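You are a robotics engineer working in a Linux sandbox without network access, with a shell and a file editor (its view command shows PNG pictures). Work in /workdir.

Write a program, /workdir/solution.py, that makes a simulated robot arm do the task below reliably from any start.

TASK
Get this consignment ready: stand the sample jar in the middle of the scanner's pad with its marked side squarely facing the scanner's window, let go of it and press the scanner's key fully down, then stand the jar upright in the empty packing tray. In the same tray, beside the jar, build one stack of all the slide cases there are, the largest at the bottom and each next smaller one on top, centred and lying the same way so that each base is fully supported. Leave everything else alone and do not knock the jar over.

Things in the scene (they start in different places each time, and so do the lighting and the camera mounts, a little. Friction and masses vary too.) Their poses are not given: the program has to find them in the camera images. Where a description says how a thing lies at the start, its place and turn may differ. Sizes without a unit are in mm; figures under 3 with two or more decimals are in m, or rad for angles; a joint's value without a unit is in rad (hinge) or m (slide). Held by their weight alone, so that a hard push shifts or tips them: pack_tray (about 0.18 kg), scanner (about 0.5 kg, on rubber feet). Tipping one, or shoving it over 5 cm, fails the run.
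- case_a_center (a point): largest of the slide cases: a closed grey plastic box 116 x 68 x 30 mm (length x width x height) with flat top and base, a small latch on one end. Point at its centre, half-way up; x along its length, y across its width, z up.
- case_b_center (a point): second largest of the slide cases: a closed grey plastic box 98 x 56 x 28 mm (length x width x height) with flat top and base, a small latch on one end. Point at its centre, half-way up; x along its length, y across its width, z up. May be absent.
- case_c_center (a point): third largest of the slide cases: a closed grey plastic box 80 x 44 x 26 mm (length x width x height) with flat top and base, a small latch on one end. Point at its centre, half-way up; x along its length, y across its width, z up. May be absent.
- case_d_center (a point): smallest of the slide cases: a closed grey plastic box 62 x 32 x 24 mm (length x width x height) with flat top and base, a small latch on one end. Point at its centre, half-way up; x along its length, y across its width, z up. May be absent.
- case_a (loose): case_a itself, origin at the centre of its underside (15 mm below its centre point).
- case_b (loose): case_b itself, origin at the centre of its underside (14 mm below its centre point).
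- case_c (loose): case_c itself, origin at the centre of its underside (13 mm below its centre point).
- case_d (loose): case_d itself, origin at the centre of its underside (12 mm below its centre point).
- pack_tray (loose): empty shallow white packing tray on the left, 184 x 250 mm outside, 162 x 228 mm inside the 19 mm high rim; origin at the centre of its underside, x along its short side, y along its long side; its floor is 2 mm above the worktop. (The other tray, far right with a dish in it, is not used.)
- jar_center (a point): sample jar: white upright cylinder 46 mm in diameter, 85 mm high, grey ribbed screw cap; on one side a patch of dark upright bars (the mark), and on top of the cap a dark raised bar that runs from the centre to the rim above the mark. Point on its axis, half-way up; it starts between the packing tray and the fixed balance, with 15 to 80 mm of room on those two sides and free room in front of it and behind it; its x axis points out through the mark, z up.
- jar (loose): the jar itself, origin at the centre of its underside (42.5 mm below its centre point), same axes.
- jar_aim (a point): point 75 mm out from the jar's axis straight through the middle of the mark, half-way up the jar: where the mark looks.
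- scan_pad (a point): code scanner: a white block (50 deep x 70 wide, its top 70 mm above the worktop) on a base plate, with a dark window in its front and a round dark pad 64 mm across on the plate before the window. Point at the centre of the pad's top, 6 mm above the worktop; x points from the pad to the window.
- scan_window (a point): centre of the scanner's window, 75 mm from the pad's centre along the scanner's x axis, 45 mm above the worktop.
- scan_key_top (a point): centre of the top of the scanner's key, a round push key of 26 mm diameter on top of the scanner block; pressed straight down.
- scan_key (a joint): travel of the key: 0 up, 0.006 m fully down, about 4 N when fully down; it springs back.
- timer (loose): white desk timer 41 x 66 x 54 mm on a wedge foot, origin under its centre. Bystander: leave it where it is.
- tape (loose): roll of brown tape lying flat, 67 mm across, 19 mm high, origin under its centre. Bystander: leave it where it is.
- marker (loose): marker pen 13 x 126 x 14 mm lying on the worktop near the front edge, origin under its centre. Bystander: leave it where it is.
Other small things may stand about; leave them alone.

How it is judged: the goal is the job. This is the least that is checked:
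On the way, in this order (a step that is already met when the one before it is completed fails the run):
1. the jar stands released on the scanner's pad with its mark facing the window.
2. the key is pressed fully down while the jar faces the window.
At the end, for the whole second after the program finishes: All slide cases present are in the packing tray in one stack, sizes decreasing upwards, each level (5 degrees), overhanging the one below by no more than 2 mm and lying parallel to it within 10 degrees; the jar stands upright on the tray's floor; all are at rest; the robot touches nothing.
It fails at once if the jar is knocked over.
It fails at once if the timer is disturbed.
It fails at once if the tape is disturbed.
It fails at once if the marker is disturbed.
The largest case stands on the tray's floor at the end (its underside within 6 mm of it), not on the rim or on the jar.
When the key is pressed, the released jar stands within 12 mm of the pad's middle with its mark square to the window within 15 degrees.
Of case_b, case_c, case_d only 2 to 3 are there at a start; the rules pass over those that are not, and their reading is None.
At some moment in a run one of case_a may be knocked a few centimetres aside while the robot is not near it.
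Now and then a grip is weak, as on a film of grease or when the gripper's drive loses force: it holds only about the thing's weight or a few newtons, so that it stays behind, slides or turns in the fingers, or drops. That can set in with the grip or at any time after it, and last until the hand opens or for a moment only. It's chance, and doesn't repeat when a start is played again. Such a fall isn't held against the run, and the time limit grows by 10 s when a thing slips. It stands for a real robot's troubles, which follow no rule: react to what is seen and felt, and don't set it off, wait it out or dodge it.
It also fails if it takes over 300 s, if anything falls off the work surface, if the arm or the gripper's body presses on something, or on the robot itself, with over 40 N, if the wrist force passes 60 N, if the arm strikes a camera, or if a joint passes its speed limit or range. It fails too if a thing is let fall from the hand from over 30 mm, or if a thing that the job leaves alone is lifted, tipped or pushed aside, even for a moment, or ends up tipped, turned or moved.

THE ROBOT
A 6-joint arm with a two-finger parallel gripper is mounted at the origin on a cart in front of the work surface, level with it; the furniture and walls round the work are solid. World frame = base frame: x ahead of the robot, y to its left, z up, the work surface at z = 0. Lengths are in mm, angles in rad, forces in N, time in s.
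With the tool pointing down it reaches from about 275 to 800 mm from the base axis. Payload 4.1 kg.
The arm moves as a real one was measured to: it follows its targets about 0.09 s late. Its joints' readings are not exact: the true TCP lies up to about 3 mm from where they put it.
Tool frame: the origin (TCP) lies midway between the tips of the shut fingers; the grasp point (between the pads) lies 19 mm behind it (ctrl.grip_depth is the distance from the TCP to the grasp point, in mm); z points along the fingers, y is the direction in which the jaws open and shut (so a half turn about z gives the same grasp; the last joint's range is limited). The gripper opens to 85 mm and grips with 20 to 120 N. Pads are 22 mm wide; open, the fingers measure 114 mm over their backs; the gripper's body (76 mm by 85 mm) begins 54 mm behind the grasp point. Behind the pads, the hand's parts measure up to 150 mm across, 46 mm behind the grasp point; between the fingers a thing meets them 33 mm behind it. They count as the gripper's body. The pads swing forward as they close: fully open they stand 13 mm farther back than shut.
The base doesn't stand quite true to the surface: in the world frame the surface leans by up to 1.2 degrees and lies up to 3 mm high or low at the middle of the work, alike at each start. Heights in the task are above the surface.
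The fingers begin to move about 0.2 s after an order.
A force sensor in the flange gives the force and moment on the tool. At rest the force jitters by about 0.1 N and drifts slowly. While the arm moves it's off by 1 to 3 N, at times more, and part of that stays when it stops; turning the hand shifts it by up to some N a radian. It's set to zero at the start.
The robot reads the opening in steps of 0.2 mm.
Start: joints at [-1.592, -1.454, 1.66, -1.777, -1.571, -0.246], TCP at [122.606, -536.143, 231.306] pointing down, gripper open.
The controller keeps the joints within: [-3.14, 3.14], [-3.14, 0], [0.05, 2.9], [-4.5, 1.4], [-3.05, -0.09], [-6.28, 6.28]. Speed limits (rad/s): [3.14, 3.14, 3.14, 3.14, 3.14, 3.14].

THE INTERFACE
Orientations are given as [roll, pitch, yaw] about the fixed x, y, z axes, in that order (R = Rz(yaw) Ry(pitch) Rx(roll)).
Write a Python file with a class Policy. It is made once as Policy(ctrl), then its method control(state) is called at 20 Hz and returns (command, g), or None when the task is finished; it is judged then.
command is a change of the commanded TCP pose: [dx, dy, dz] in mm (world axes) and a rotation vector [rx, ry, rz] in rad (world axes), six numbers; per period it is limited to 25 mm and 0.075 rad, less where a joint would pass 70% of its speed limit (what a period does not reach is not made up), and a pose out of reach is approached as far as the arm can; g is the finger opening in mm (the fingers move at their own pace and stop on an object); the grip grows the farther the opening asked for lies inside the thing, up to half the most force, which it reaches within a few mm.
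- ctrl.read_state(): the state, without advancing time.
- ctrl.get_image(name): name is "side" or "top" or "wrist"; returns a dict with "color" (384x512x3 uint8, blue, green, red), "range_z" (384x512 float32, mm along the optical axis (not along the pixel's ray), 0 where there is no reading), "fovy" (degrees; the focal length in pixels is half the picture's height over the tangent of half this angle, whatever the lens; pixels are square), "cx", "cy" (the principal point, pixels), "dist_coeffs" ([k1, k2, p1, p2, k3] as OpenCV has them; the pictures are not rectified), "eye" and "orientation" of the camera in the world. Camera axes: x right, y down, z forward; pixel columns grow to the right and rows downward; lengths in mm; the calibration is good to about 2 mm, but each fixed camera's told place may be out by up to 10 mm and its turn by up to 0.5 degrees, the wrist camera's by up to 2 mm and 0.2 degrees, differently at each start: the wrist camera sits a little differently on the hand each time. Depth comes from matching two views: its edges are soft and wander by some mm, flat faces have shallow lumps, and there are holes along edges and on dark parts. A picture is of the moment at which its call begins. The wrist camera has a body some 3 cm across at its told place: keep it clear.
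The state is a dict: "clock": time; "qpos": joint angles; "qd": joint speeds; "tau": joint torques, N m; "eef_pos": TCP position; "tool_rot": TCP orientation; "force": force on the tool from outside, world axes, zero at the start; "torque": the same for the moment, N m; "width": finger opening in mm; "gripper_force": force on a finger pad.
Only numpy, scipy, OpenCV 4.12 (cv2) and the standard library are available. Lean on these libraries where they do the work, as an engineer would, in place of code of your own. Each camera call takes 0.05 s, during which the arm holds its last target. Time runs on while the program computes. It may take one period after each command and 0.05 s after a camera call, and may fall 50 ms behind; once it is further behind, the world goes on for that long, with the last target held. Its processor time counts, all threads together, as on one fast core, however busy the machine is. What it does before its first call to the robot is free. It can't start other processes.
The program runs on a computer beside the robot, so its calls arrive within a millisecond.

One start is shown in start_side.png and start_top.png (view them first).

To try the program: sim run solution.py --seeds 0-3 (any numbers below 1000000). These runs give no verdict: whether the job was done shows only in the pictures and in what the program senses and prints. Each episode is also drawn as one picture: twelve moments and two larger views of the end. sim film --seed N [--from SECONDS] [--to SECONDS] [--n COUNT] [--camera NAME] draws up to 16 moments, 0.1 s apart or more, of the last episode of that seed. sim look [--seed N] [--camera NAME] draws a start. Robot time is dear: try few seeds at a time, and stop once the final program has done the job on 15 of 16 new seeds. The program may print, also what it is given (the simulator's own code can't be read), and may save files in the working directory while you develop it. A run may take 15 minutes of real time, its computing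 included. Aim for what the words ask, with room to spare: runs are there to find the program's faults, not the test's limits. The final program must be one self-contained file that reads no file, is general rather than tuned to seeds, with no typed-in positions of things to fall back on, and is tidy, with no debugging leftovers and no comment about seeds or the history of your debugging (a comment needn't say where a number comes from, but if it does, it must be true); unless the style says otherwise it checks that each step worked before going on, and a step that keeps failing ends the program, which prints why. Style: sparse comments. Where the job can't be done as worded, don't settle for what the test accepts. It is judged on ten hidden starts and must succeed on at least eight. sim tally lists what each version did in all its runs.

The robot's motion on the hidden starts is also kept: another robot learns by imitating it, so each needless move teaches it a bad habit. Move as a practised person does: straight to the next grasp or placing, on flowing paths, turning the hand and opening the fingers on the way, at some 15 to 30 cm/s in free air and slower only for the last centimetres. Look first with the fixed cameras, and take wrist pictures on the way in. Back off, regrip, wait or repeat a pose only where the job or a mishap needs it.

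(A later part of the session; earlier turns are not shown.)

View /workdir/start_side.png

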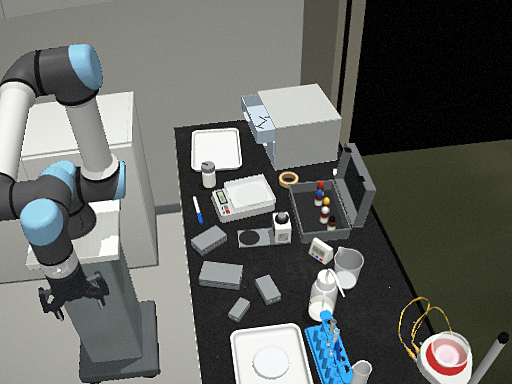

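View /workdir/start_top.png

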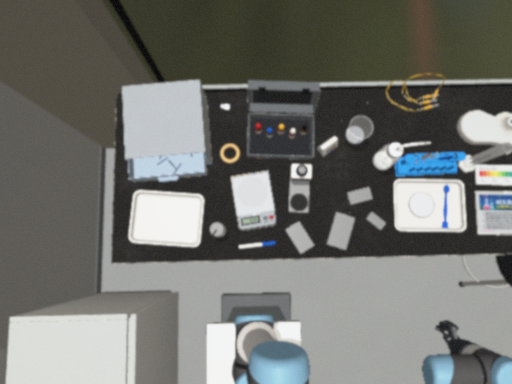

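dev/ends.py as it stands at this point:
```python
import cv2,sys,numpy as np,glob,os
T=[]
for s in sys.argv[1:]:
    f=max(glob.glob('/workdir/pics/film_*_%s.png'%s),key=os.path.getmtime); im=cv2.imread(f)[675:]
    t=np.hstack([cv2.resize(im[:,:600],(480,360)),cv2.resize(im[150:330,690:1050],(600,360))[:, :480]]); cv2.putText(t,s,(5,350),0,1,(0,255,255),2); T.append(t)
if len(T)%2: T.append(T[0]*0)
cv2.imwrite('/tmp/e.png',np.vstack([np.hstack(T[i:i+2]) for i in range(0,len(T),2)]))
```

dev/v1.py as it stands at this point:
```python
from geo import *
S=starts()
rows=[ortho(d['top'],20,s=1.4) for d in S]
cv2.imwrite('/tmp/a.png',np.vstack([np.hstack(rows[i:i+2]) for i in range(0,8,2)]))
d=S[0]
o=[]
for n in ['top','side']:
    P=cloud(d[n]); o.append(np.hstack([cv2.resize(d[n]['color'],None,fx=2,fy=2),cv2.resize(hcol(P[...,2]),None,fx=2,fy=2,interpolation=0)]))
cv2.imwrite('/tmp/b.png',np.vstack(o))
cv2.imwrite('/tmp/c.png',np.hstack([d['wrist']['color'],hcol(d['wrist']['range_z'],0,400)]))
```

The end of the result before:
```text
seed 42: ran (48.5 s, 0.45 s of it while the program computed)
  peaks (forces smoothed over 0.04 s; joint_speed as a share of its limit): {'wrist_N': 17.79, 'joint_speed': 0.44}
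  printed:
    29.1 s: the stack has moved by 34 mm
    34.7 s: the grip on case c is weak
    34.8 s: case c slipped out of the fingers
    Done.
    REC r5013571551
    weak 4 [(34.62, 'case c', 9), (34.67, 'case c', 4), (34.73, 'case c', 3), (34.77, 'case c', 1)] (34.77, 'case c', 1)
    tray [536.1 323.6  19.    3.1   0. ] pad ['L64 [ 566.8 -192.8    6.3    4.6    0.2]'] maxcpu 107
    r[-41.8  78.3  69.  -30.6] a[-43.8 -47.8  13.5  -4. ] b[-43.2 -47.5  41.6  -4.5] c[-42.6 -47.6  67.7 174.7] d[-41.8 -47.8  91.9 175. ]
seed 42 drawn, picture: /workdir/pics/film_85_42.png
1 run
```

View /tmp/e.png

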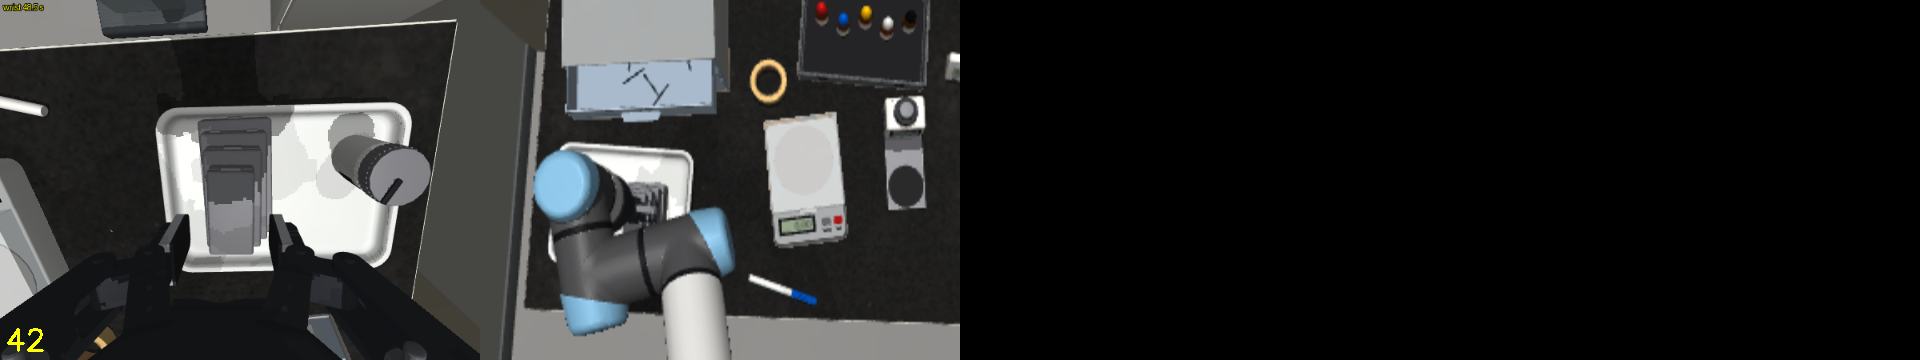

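```bash
cd /workdir && md5sum solution.py && sim run solution.py --seeds 44-47; sim run solution.py --seeds 48-51; python3 dev/ends.py 44 45 46 47 48 49 50 51
```

View /tmp/e.png

```text
9c3296ac564472ff410b34ba4e8490bf  solution.py
seed 44: ran (46.68 s, 0.17 s of it while the program computed)
  peaks (forces smoothed over 0.04 s; joint_speed as a share of its limit): {'wrist_N': 17.62, 'joint_speed': 0.45}
  printed:
    18.9 s: the goal has moved
    Done.
seed 45: ran (42.43 s, 0.18 s of it while the program computed)
  peaks (forces smoothed over 0.04 s; joint_speed as a share of its limit): {'wrist_N': 21.78, 'joint_speed': 0.43}
  printed:
    33.5 s: the grip on case c is weak
    33.6 s: case c slipped out of the fingers
    35.3 s: the grip on case c is weak
    35.4 s: case c has moved in the fingers
    35.5 s: case c slipped out of the fingers
    Done.
seed 46: ran (49.08 s, 0.17 s of it while the program computed)
  peaks (forces smoothed over 0.04 s; joint_speed as a share of its limit): {'wrist_N': 18.21, 'joint_speed': 0.49}
  printed:
    12.1 s: the grip on the jar is weak
    12.2 s: the jar slipped out of the fingers
    38.0 s: the stack has moved by 22 mm
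    Done.
seed 47: ran (47.13 s, 0.18 s of it while the program computed)
  peaks (forces smoothed over 0.04 s; joint_speed as a share of its limit): {'wrist_N': 15.14, 'joint_speed': 0.45}
  printed:
    Done.
seed 44 drawn, picture: /workdir/pics/film_89_44.png
seed 45 drawn, picture: /workdir/pics/film_89_45.png
seed 46 drawn, picture: /workdir/pics/film_89_46.png
seed 47 drawn, picture: /workdir/pics/film_89_47.png
4 run
seed 48: ran (46.69 s, 0.19 s of it while the program computed)
  peaks (forces smoothed over 0.04 s; joint_speed as a share of its limit): {'wrist_N': 16.44, 'joint_speed': 0.56}
  printed:
    Done.
seed 49: ran (46.71 s, 0.16 s of it while the program computed)
  peaks (forces smoothed over 0.04 s; joint_speed as a share of its limit): {'wrist_N': 22.74, 'joint_speed': 0.45}
  printed:
    Done.
seed 50: ran (40.81 s, 0.16 s of it while the program computed)
  peaks (forces smoothed over 0.04 s; joint_speed as a share of its limit): {'wrist_N': 18.67, 'joint_speed': 0.42}
  printed:
    4.5 s: the grip on the jar is weak
    4.6 s: the jar has moved in the fingers
    4.7 s: the jar slipped out of the fingers
    Done.
seed 51: ran (40.64 s, 0.19 s of it while the program computed)
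  peaks (forces smoothed over 0.04 s; joint_speed as a share of its limit): {'wrist_N': 18.43, 'joint_speed': 0.56}
  printed:
    Done.
seed 48 drawn, picture: /workdir/pics/film_93_48.png
seed 49 drawn, picture: /workdir/pics/film_93_49.png
seed 50 drawn, picture: /workdir/pics/film_93_50.png
seed 51 drawn, picture: /workdir/pics/film_93_51.png
4 run
```

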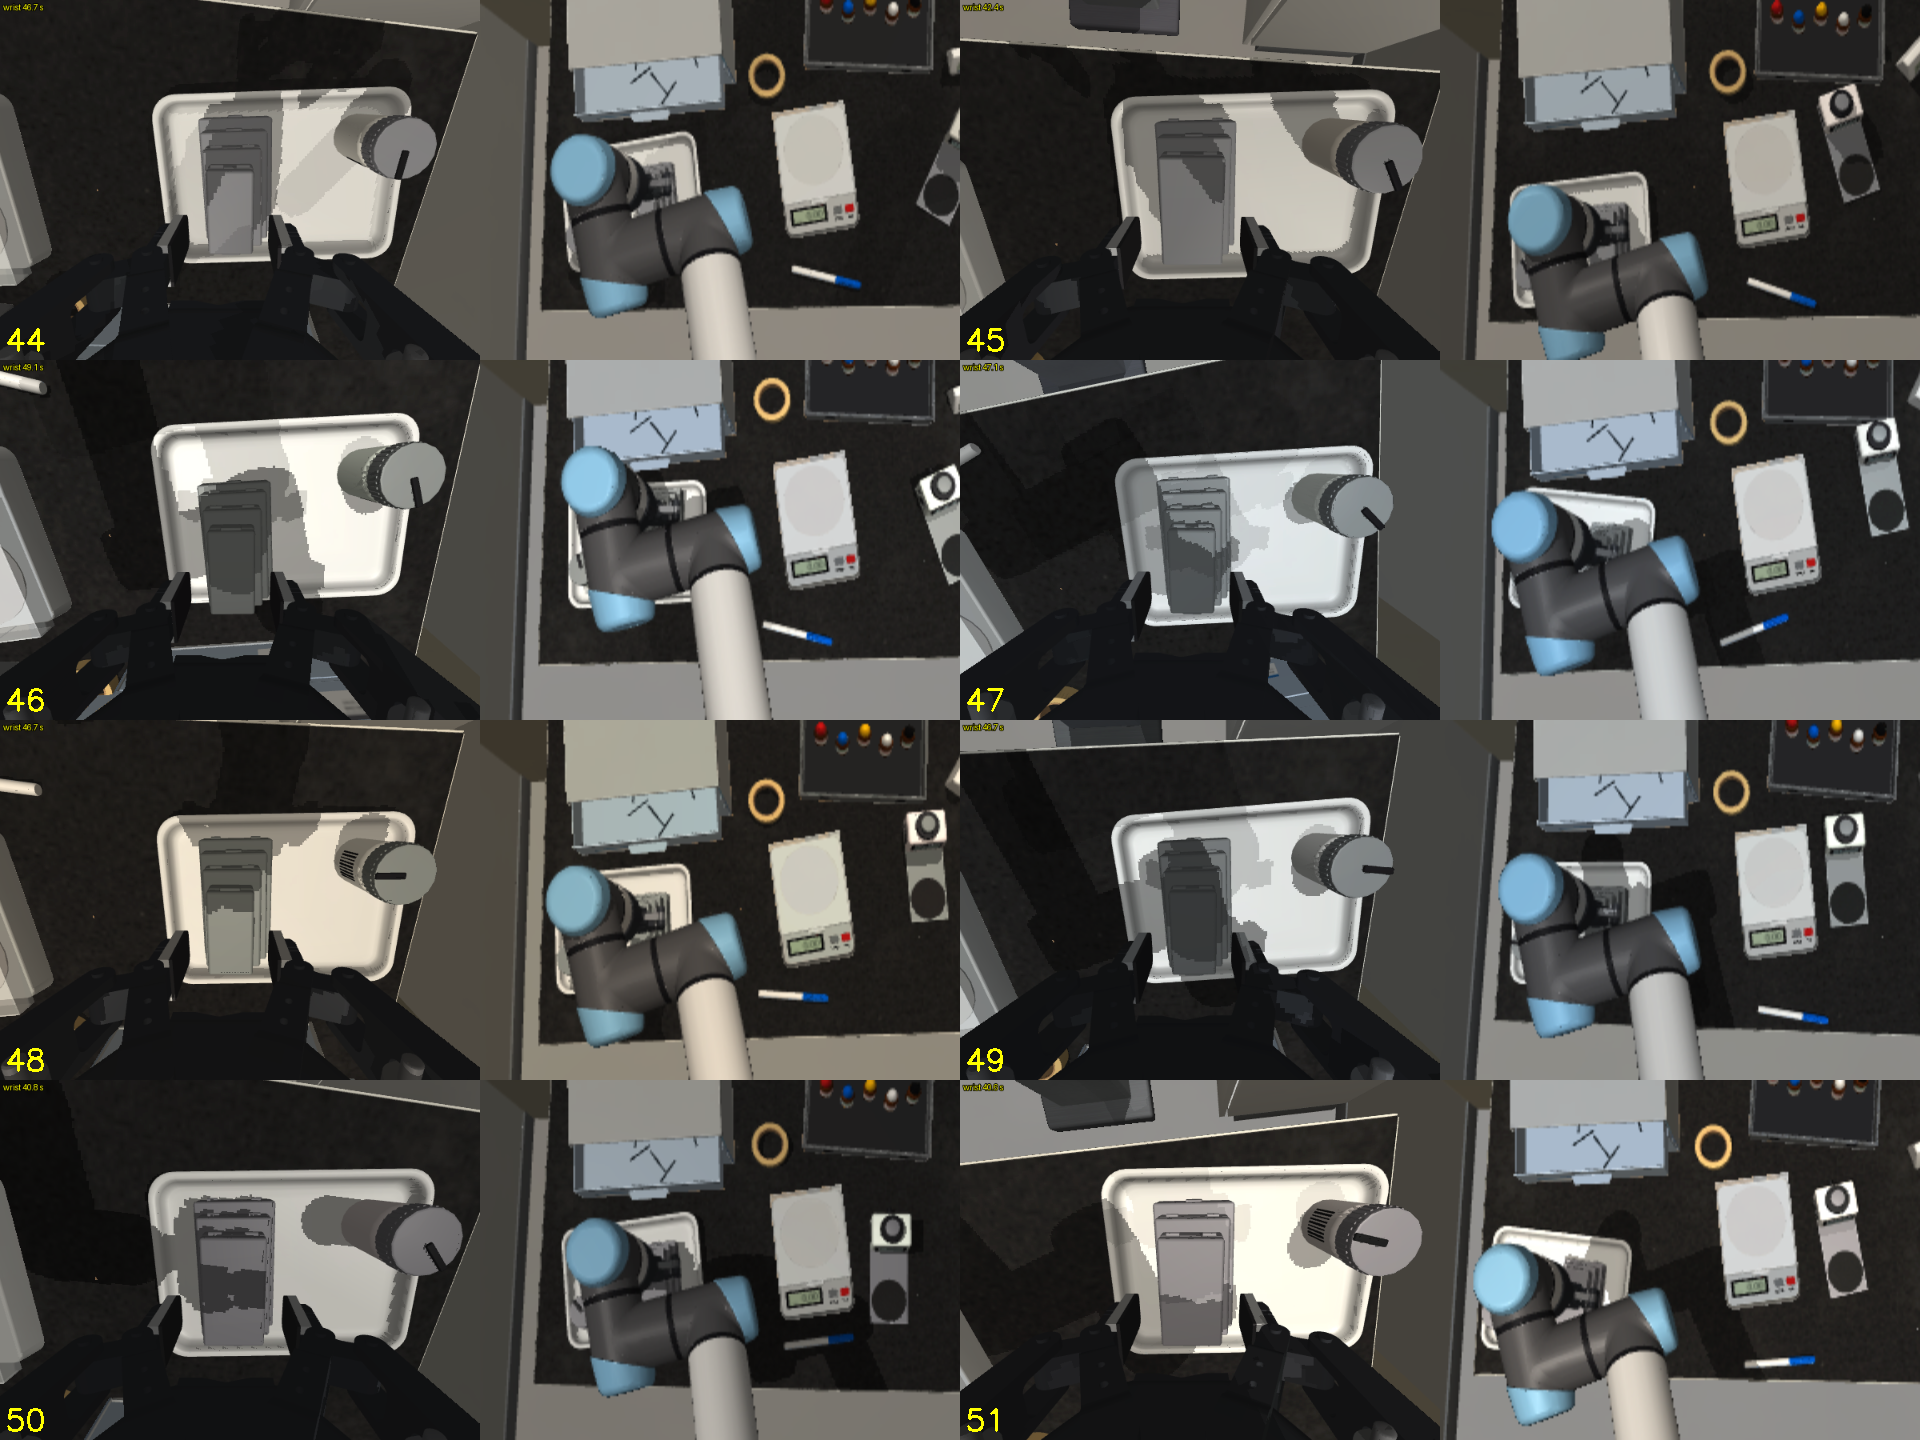

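```bash
cd /workdir && sim run solution.py --seeds 52-55; sim run solution.py --seeds 56-59; python3 dev/ends.py 52 53 54 55 56 57 58 59
python3 - <<'E'
import cv2,numpy as np,glob,os
T=[]
for s in range(44,60):
    im=cv2.imread(max(glob.glob(f'pics/film_*_{s}.png'),key=os.path.getmtime))[675:,600:][100:340,100:580].copy()
    cv2.putText(im,str(s),(5,230),0,1,(0,255,255),2); T.append(im)
cv2.imwrite('/tmp/a.png',np.vstack([np.hstack(T[i:i+4]) for i in range(0,16,4)]))
E
sim tally | tail -4
```

View /tmp/e.png

View /tmp/a.png

```text
seed 52: ran (47.65 s, 0.2 s of it while the program computed)
  peaks (forces smoothed over 0.04 s; joint_speed as a share of its limit): {'wrist_N': 21.43, 'joint_speed': 0.34}
  printed:
    Done.
seed 53: ran (38.33 s, 0.13 s of it while the program computed)
  peaks (forces smoothed over 0.04 s; joint_speed as a share of its limit): {'wrist_N': 19.8, 'joint_speed': 0.6}
  printed:
    Done.
seed 54: ran (62.7 s, 0.2 s of it while the program computed)
  peaks (forces smoothed over 0.04 s; joint_speed as a share of its limit): {'wrist_N': 19.55, 'joint_speed': 0.41}
  printed:
    27.9 s: the stack has moved by 37 mm
    28.1 s: the stack no longer lies well
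    28.1 s: setting case b aside
    Done.
seed 55: ran (42.06 s, 0.21 s of it while the program computed)
  peaks (forces smoothed over 0.04 s; joint_speed as a share of its limit): {'wrist_N': 15.35, 'joint_speed': 0.63}
  printed:
    28.4 s: case b has moved in the fingers
    Done.
seed 52 drawn, picture: /workdir/pics/film_97_52.png
seed 53 drawn, picture: /workdir/pics/film_97_53.png
seed 54 drawn, picture: /workdir/pics/film_97_54.png
seed 55 drawn, picture: /workdir/pics/film_97_55.png
4 run
seed 56: ran (39.51 s, 0.16 s of it while the program computed)
  peaks (forces smoothed over 0.04 s; joint_speed as a share of its limit): {'wrist_N': 15.11, 'joint_speed': 0.49}
  printed:
    19.5 s: case a has moved in the fingers
    Done.
seed 57: ran (38.61 s, 0.16 s of it while the program computed)
  peaks (forces smoothed over 0.04 s; joint_speed as a share of its limit): {'wrist_N': 18.82, 'joint_speed': 0.43}
  printed:
    Done.
seed 58: ran (39.98 s, 0.18 s of it while the program computed)
  peaks (forces smoothed over 0.04 s; joint_speed as a share of its limit): {'wrist_N': 17.7, 'joint_speed': 0.49}
  printed:
    Done.
seed 59: ran (39.55 s, 0.15 s of it while the program computed)
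  peaks (forces smoothed over 0.04 s; joint_speed as a share of its limit): {'wrist_N': 18.27, 'joint_speed': 0.41}
  printed:
    36.2 s: the stack has moved by 25 mm
    Done.
seed 56 drawn, picture: /workdir/pics/film_101_56.png
seed 57 drawn, picture: /workdir/pics/film_101_57.png
seed 58 drawn, picture: /workdir/pics/film_101_58.png
seed 59 drawn, picture: /workdir/pics/film_101_59.png
4 run
version 11, dev/trial.py: 8 runs, on seeds 19,26,34-39; peak wrist force 21 N, highest fall 0 mm, largest shift of a thing to be left alone 0 mm
version 12, solution.py: 4 runs, on seeds 40-43; peak wrist force 19 N, highest fall 0 mm, largest shift of a thing to be left alone 0 mm
version 13, dev/trial.py: 1 runs, on seeds 42; peak wrist force 18 N, highest fall 0 mm, largest shift of a thing to be left alone 0 mm
version 14, solution.py as it stands: 16 runs, on seeds 44-59; peak wrist force 23 N, highest fall 0 mm, largest shift of a thing to be left alone 0 mm
```

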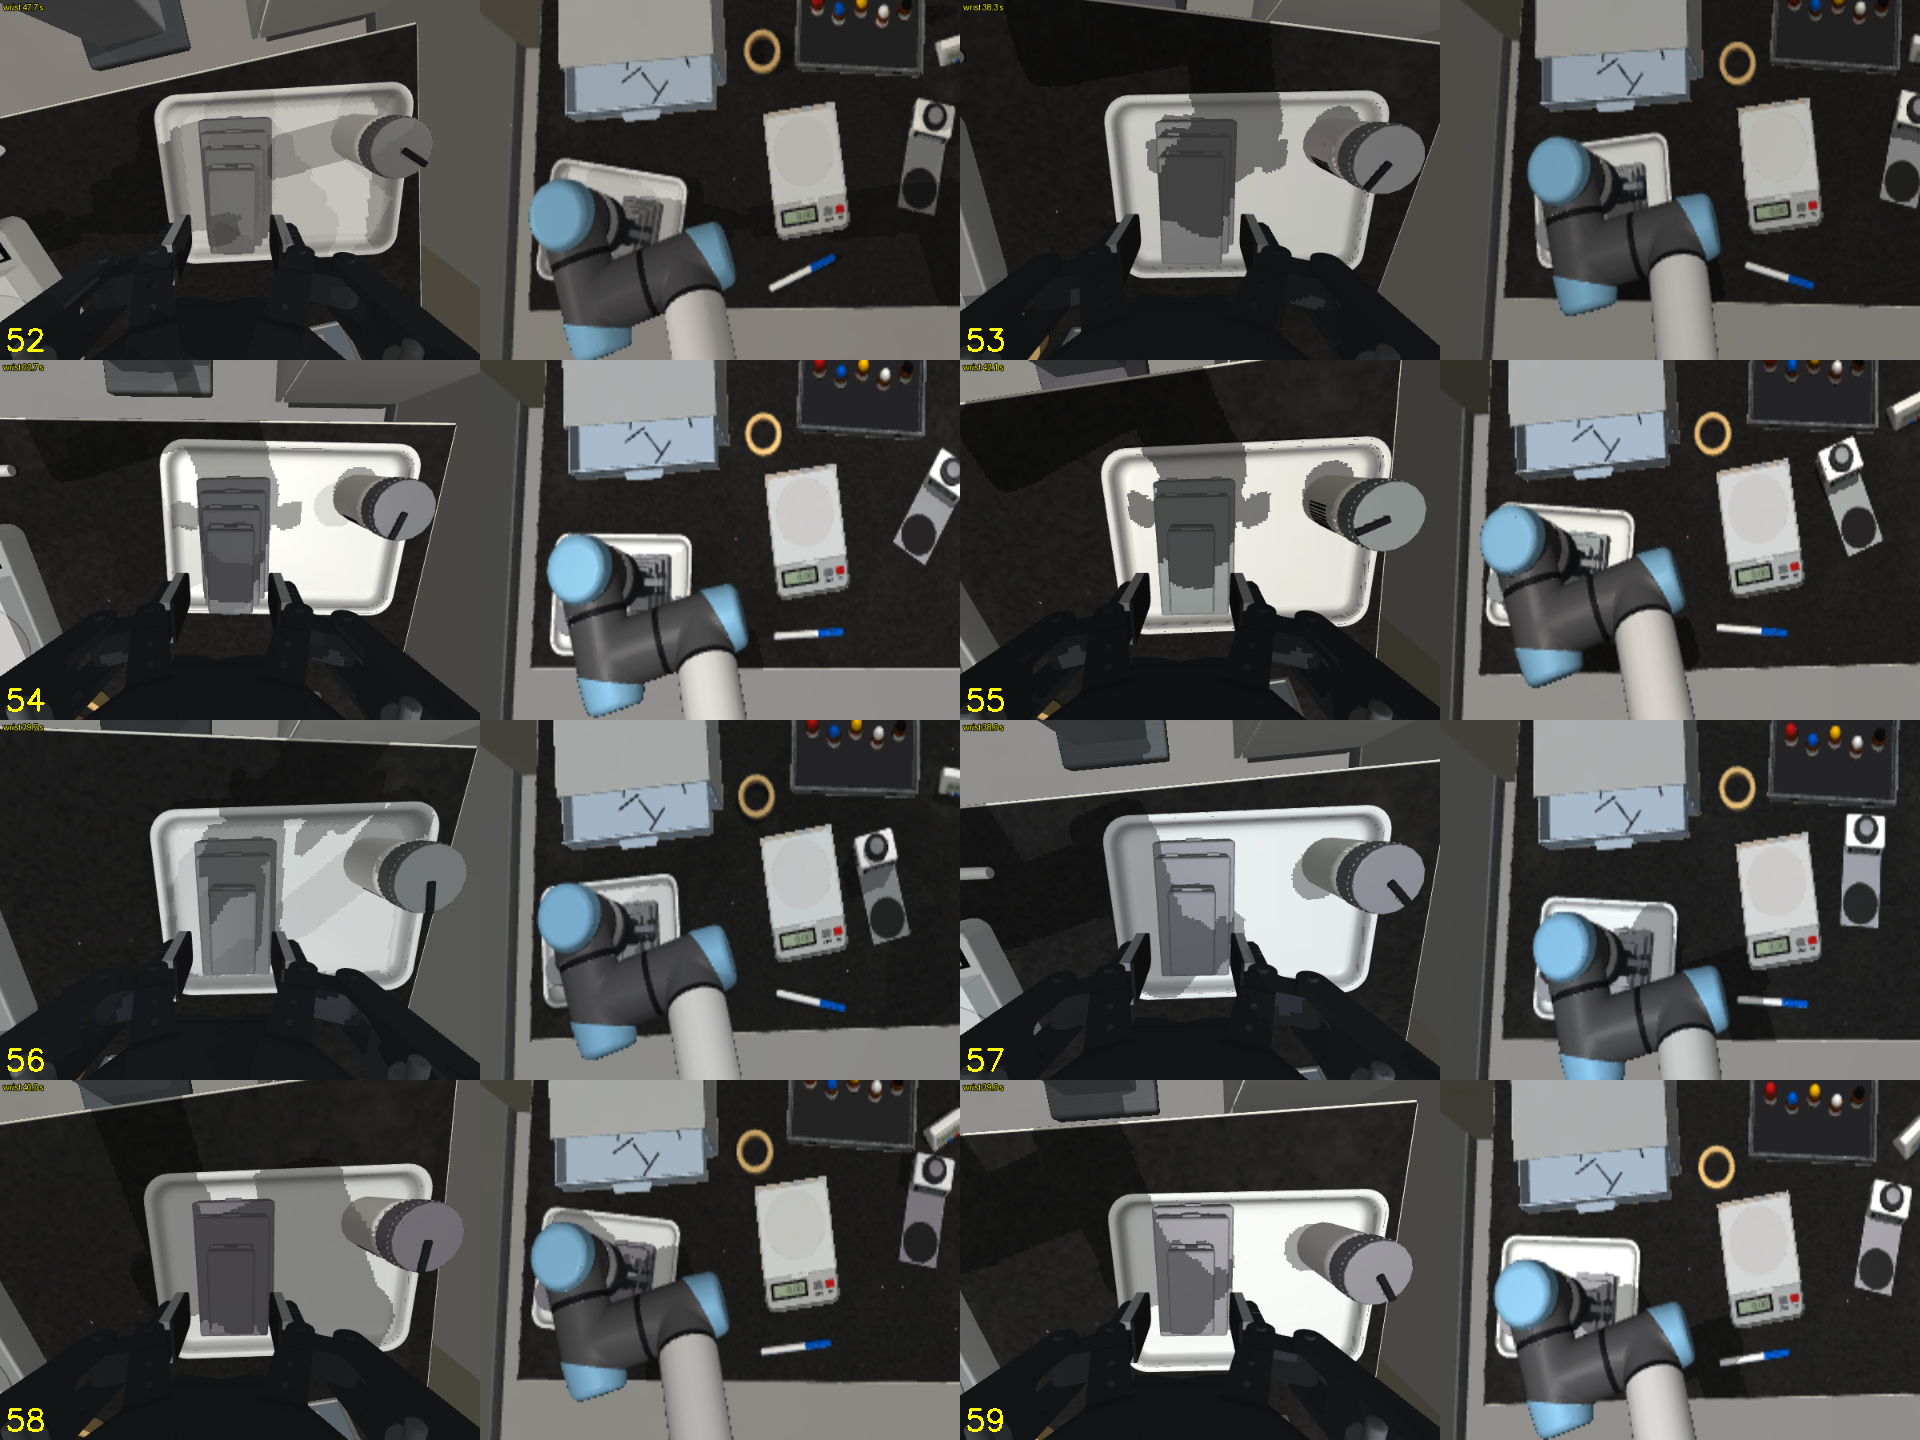

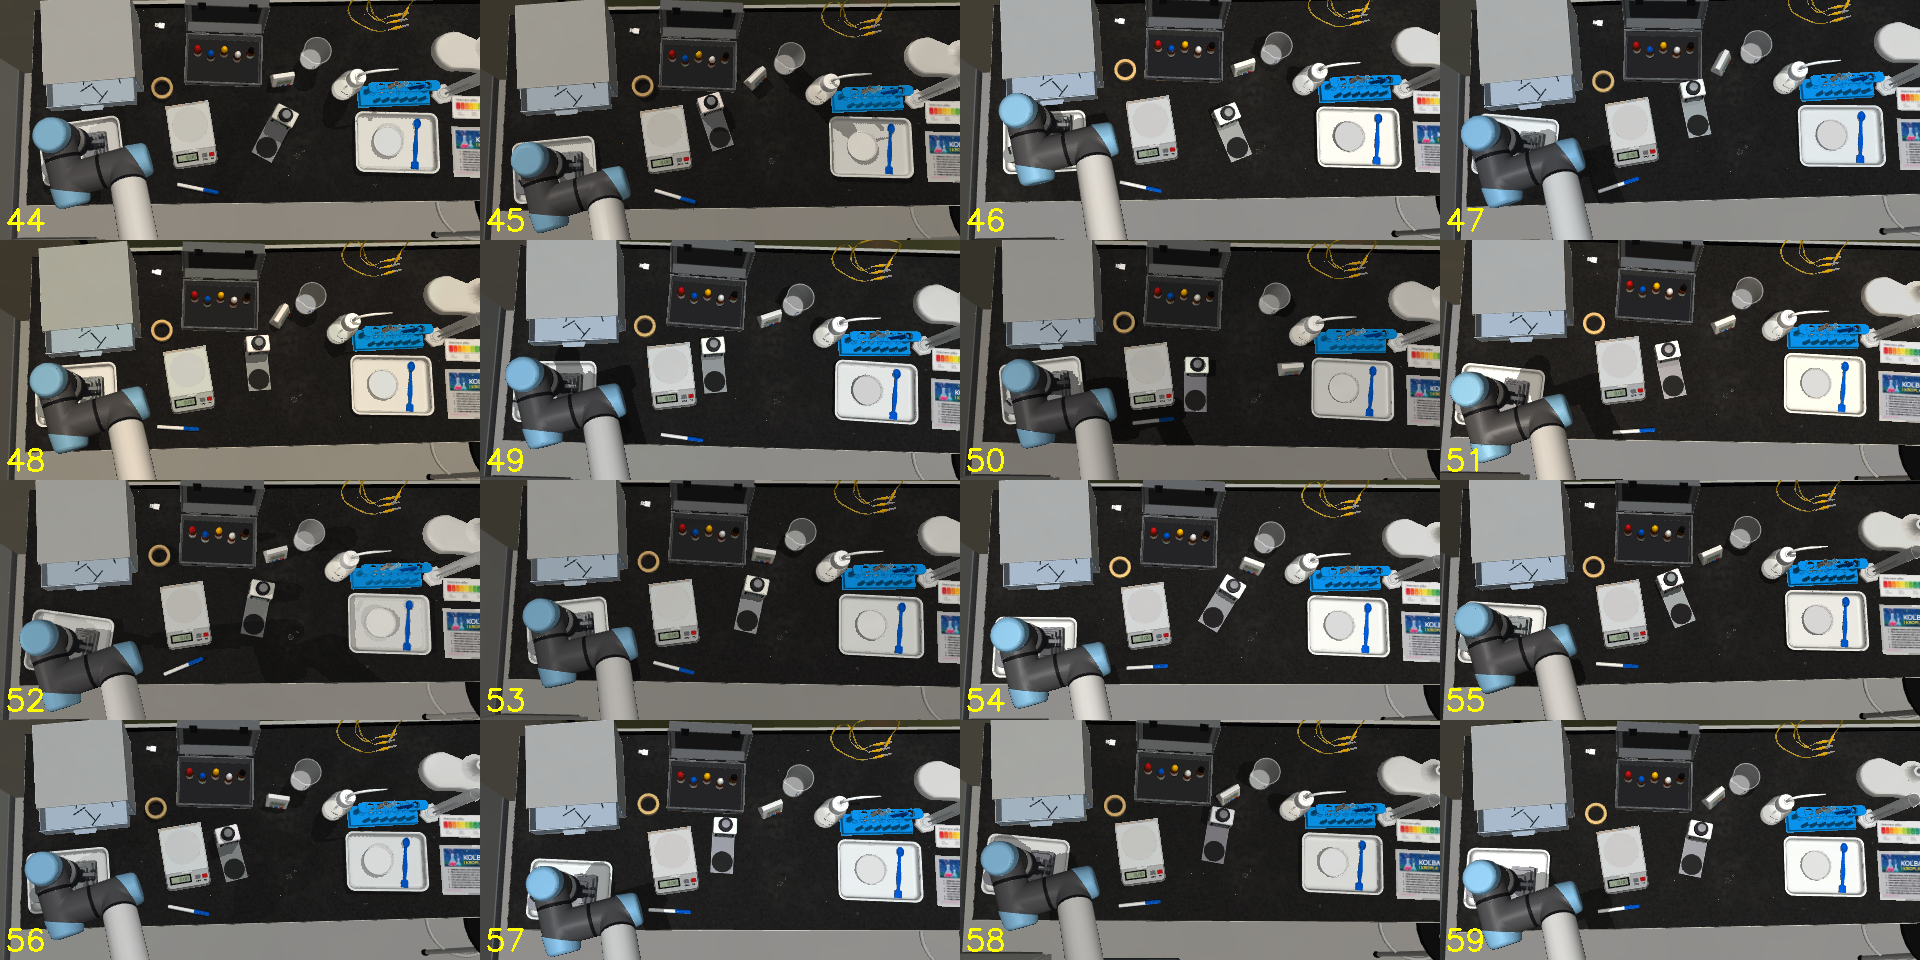

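```bash
cd /workdir && sim film --seed 54 --from 27.4 --to 38 --n 16 --camera wrist; sim film --seed 44 --from 16.5 --to 20.5 --n 8 --camera top; md5sum solution.py; grep -n -i -E "seed|debug|open\(|TODO" solution.py; grep -n "^import\|^from" solution.py; wc -l solution.py
```

View /workdir/pics/part_7_54.png

View /workdir/pics/part_8_44.png

```text
picture: /workdir/pics/part_7_54.png
picture: /workdir/pics/part_8_44.png
9c3296ac564472ff410b34ba4e8490bf  solution.py
7:from collections import namedtuple
8:from itertools import product
10:import cv2
11:import numpy as np
12:from scipy.spatial.transform import Rotation
1263 solution.py
```

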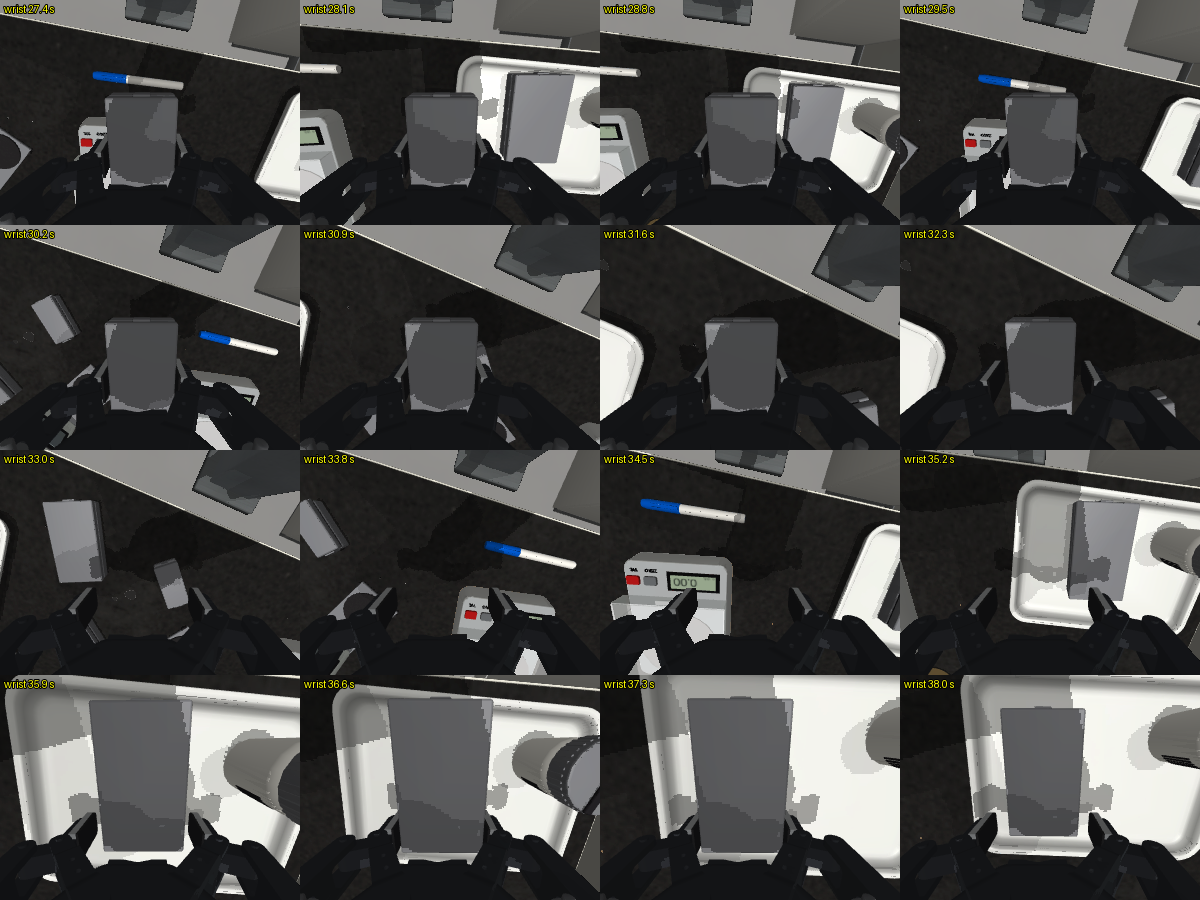

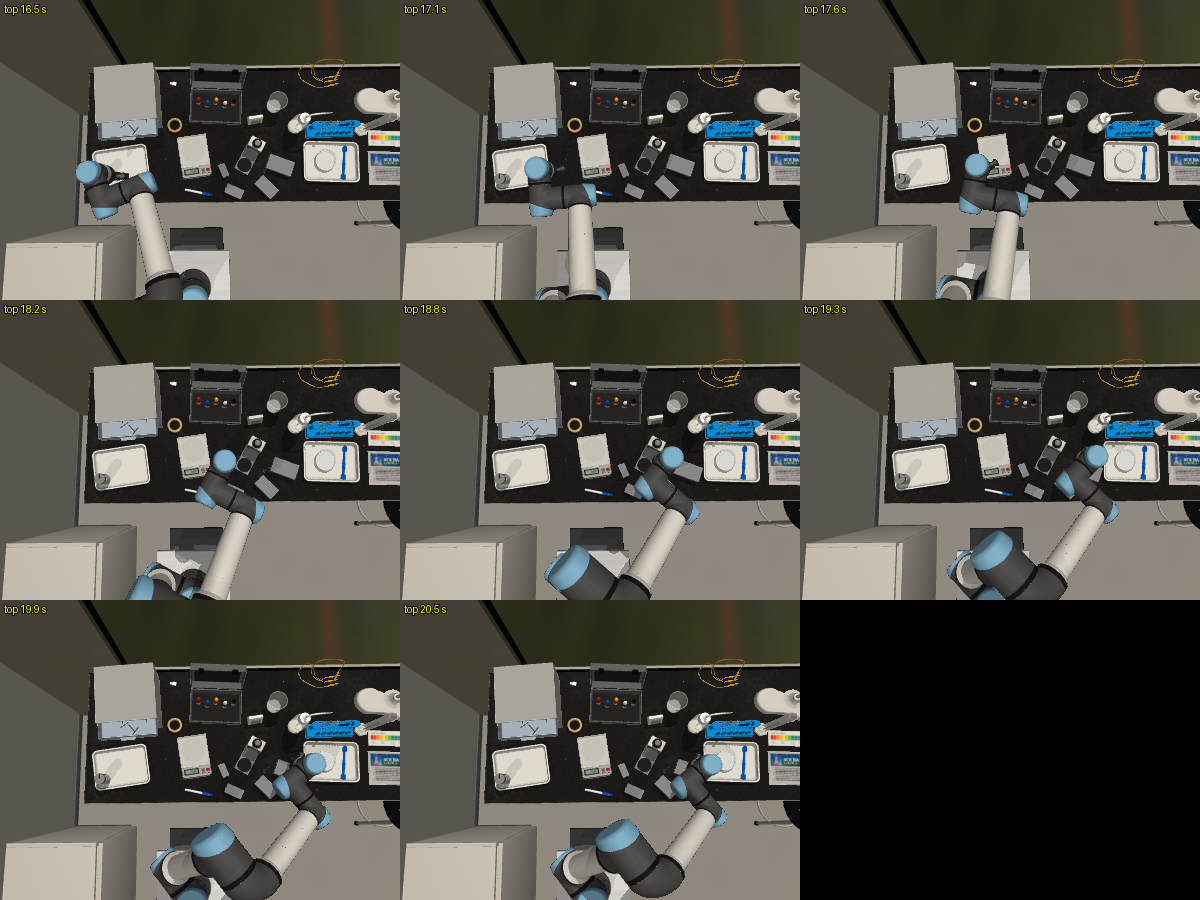

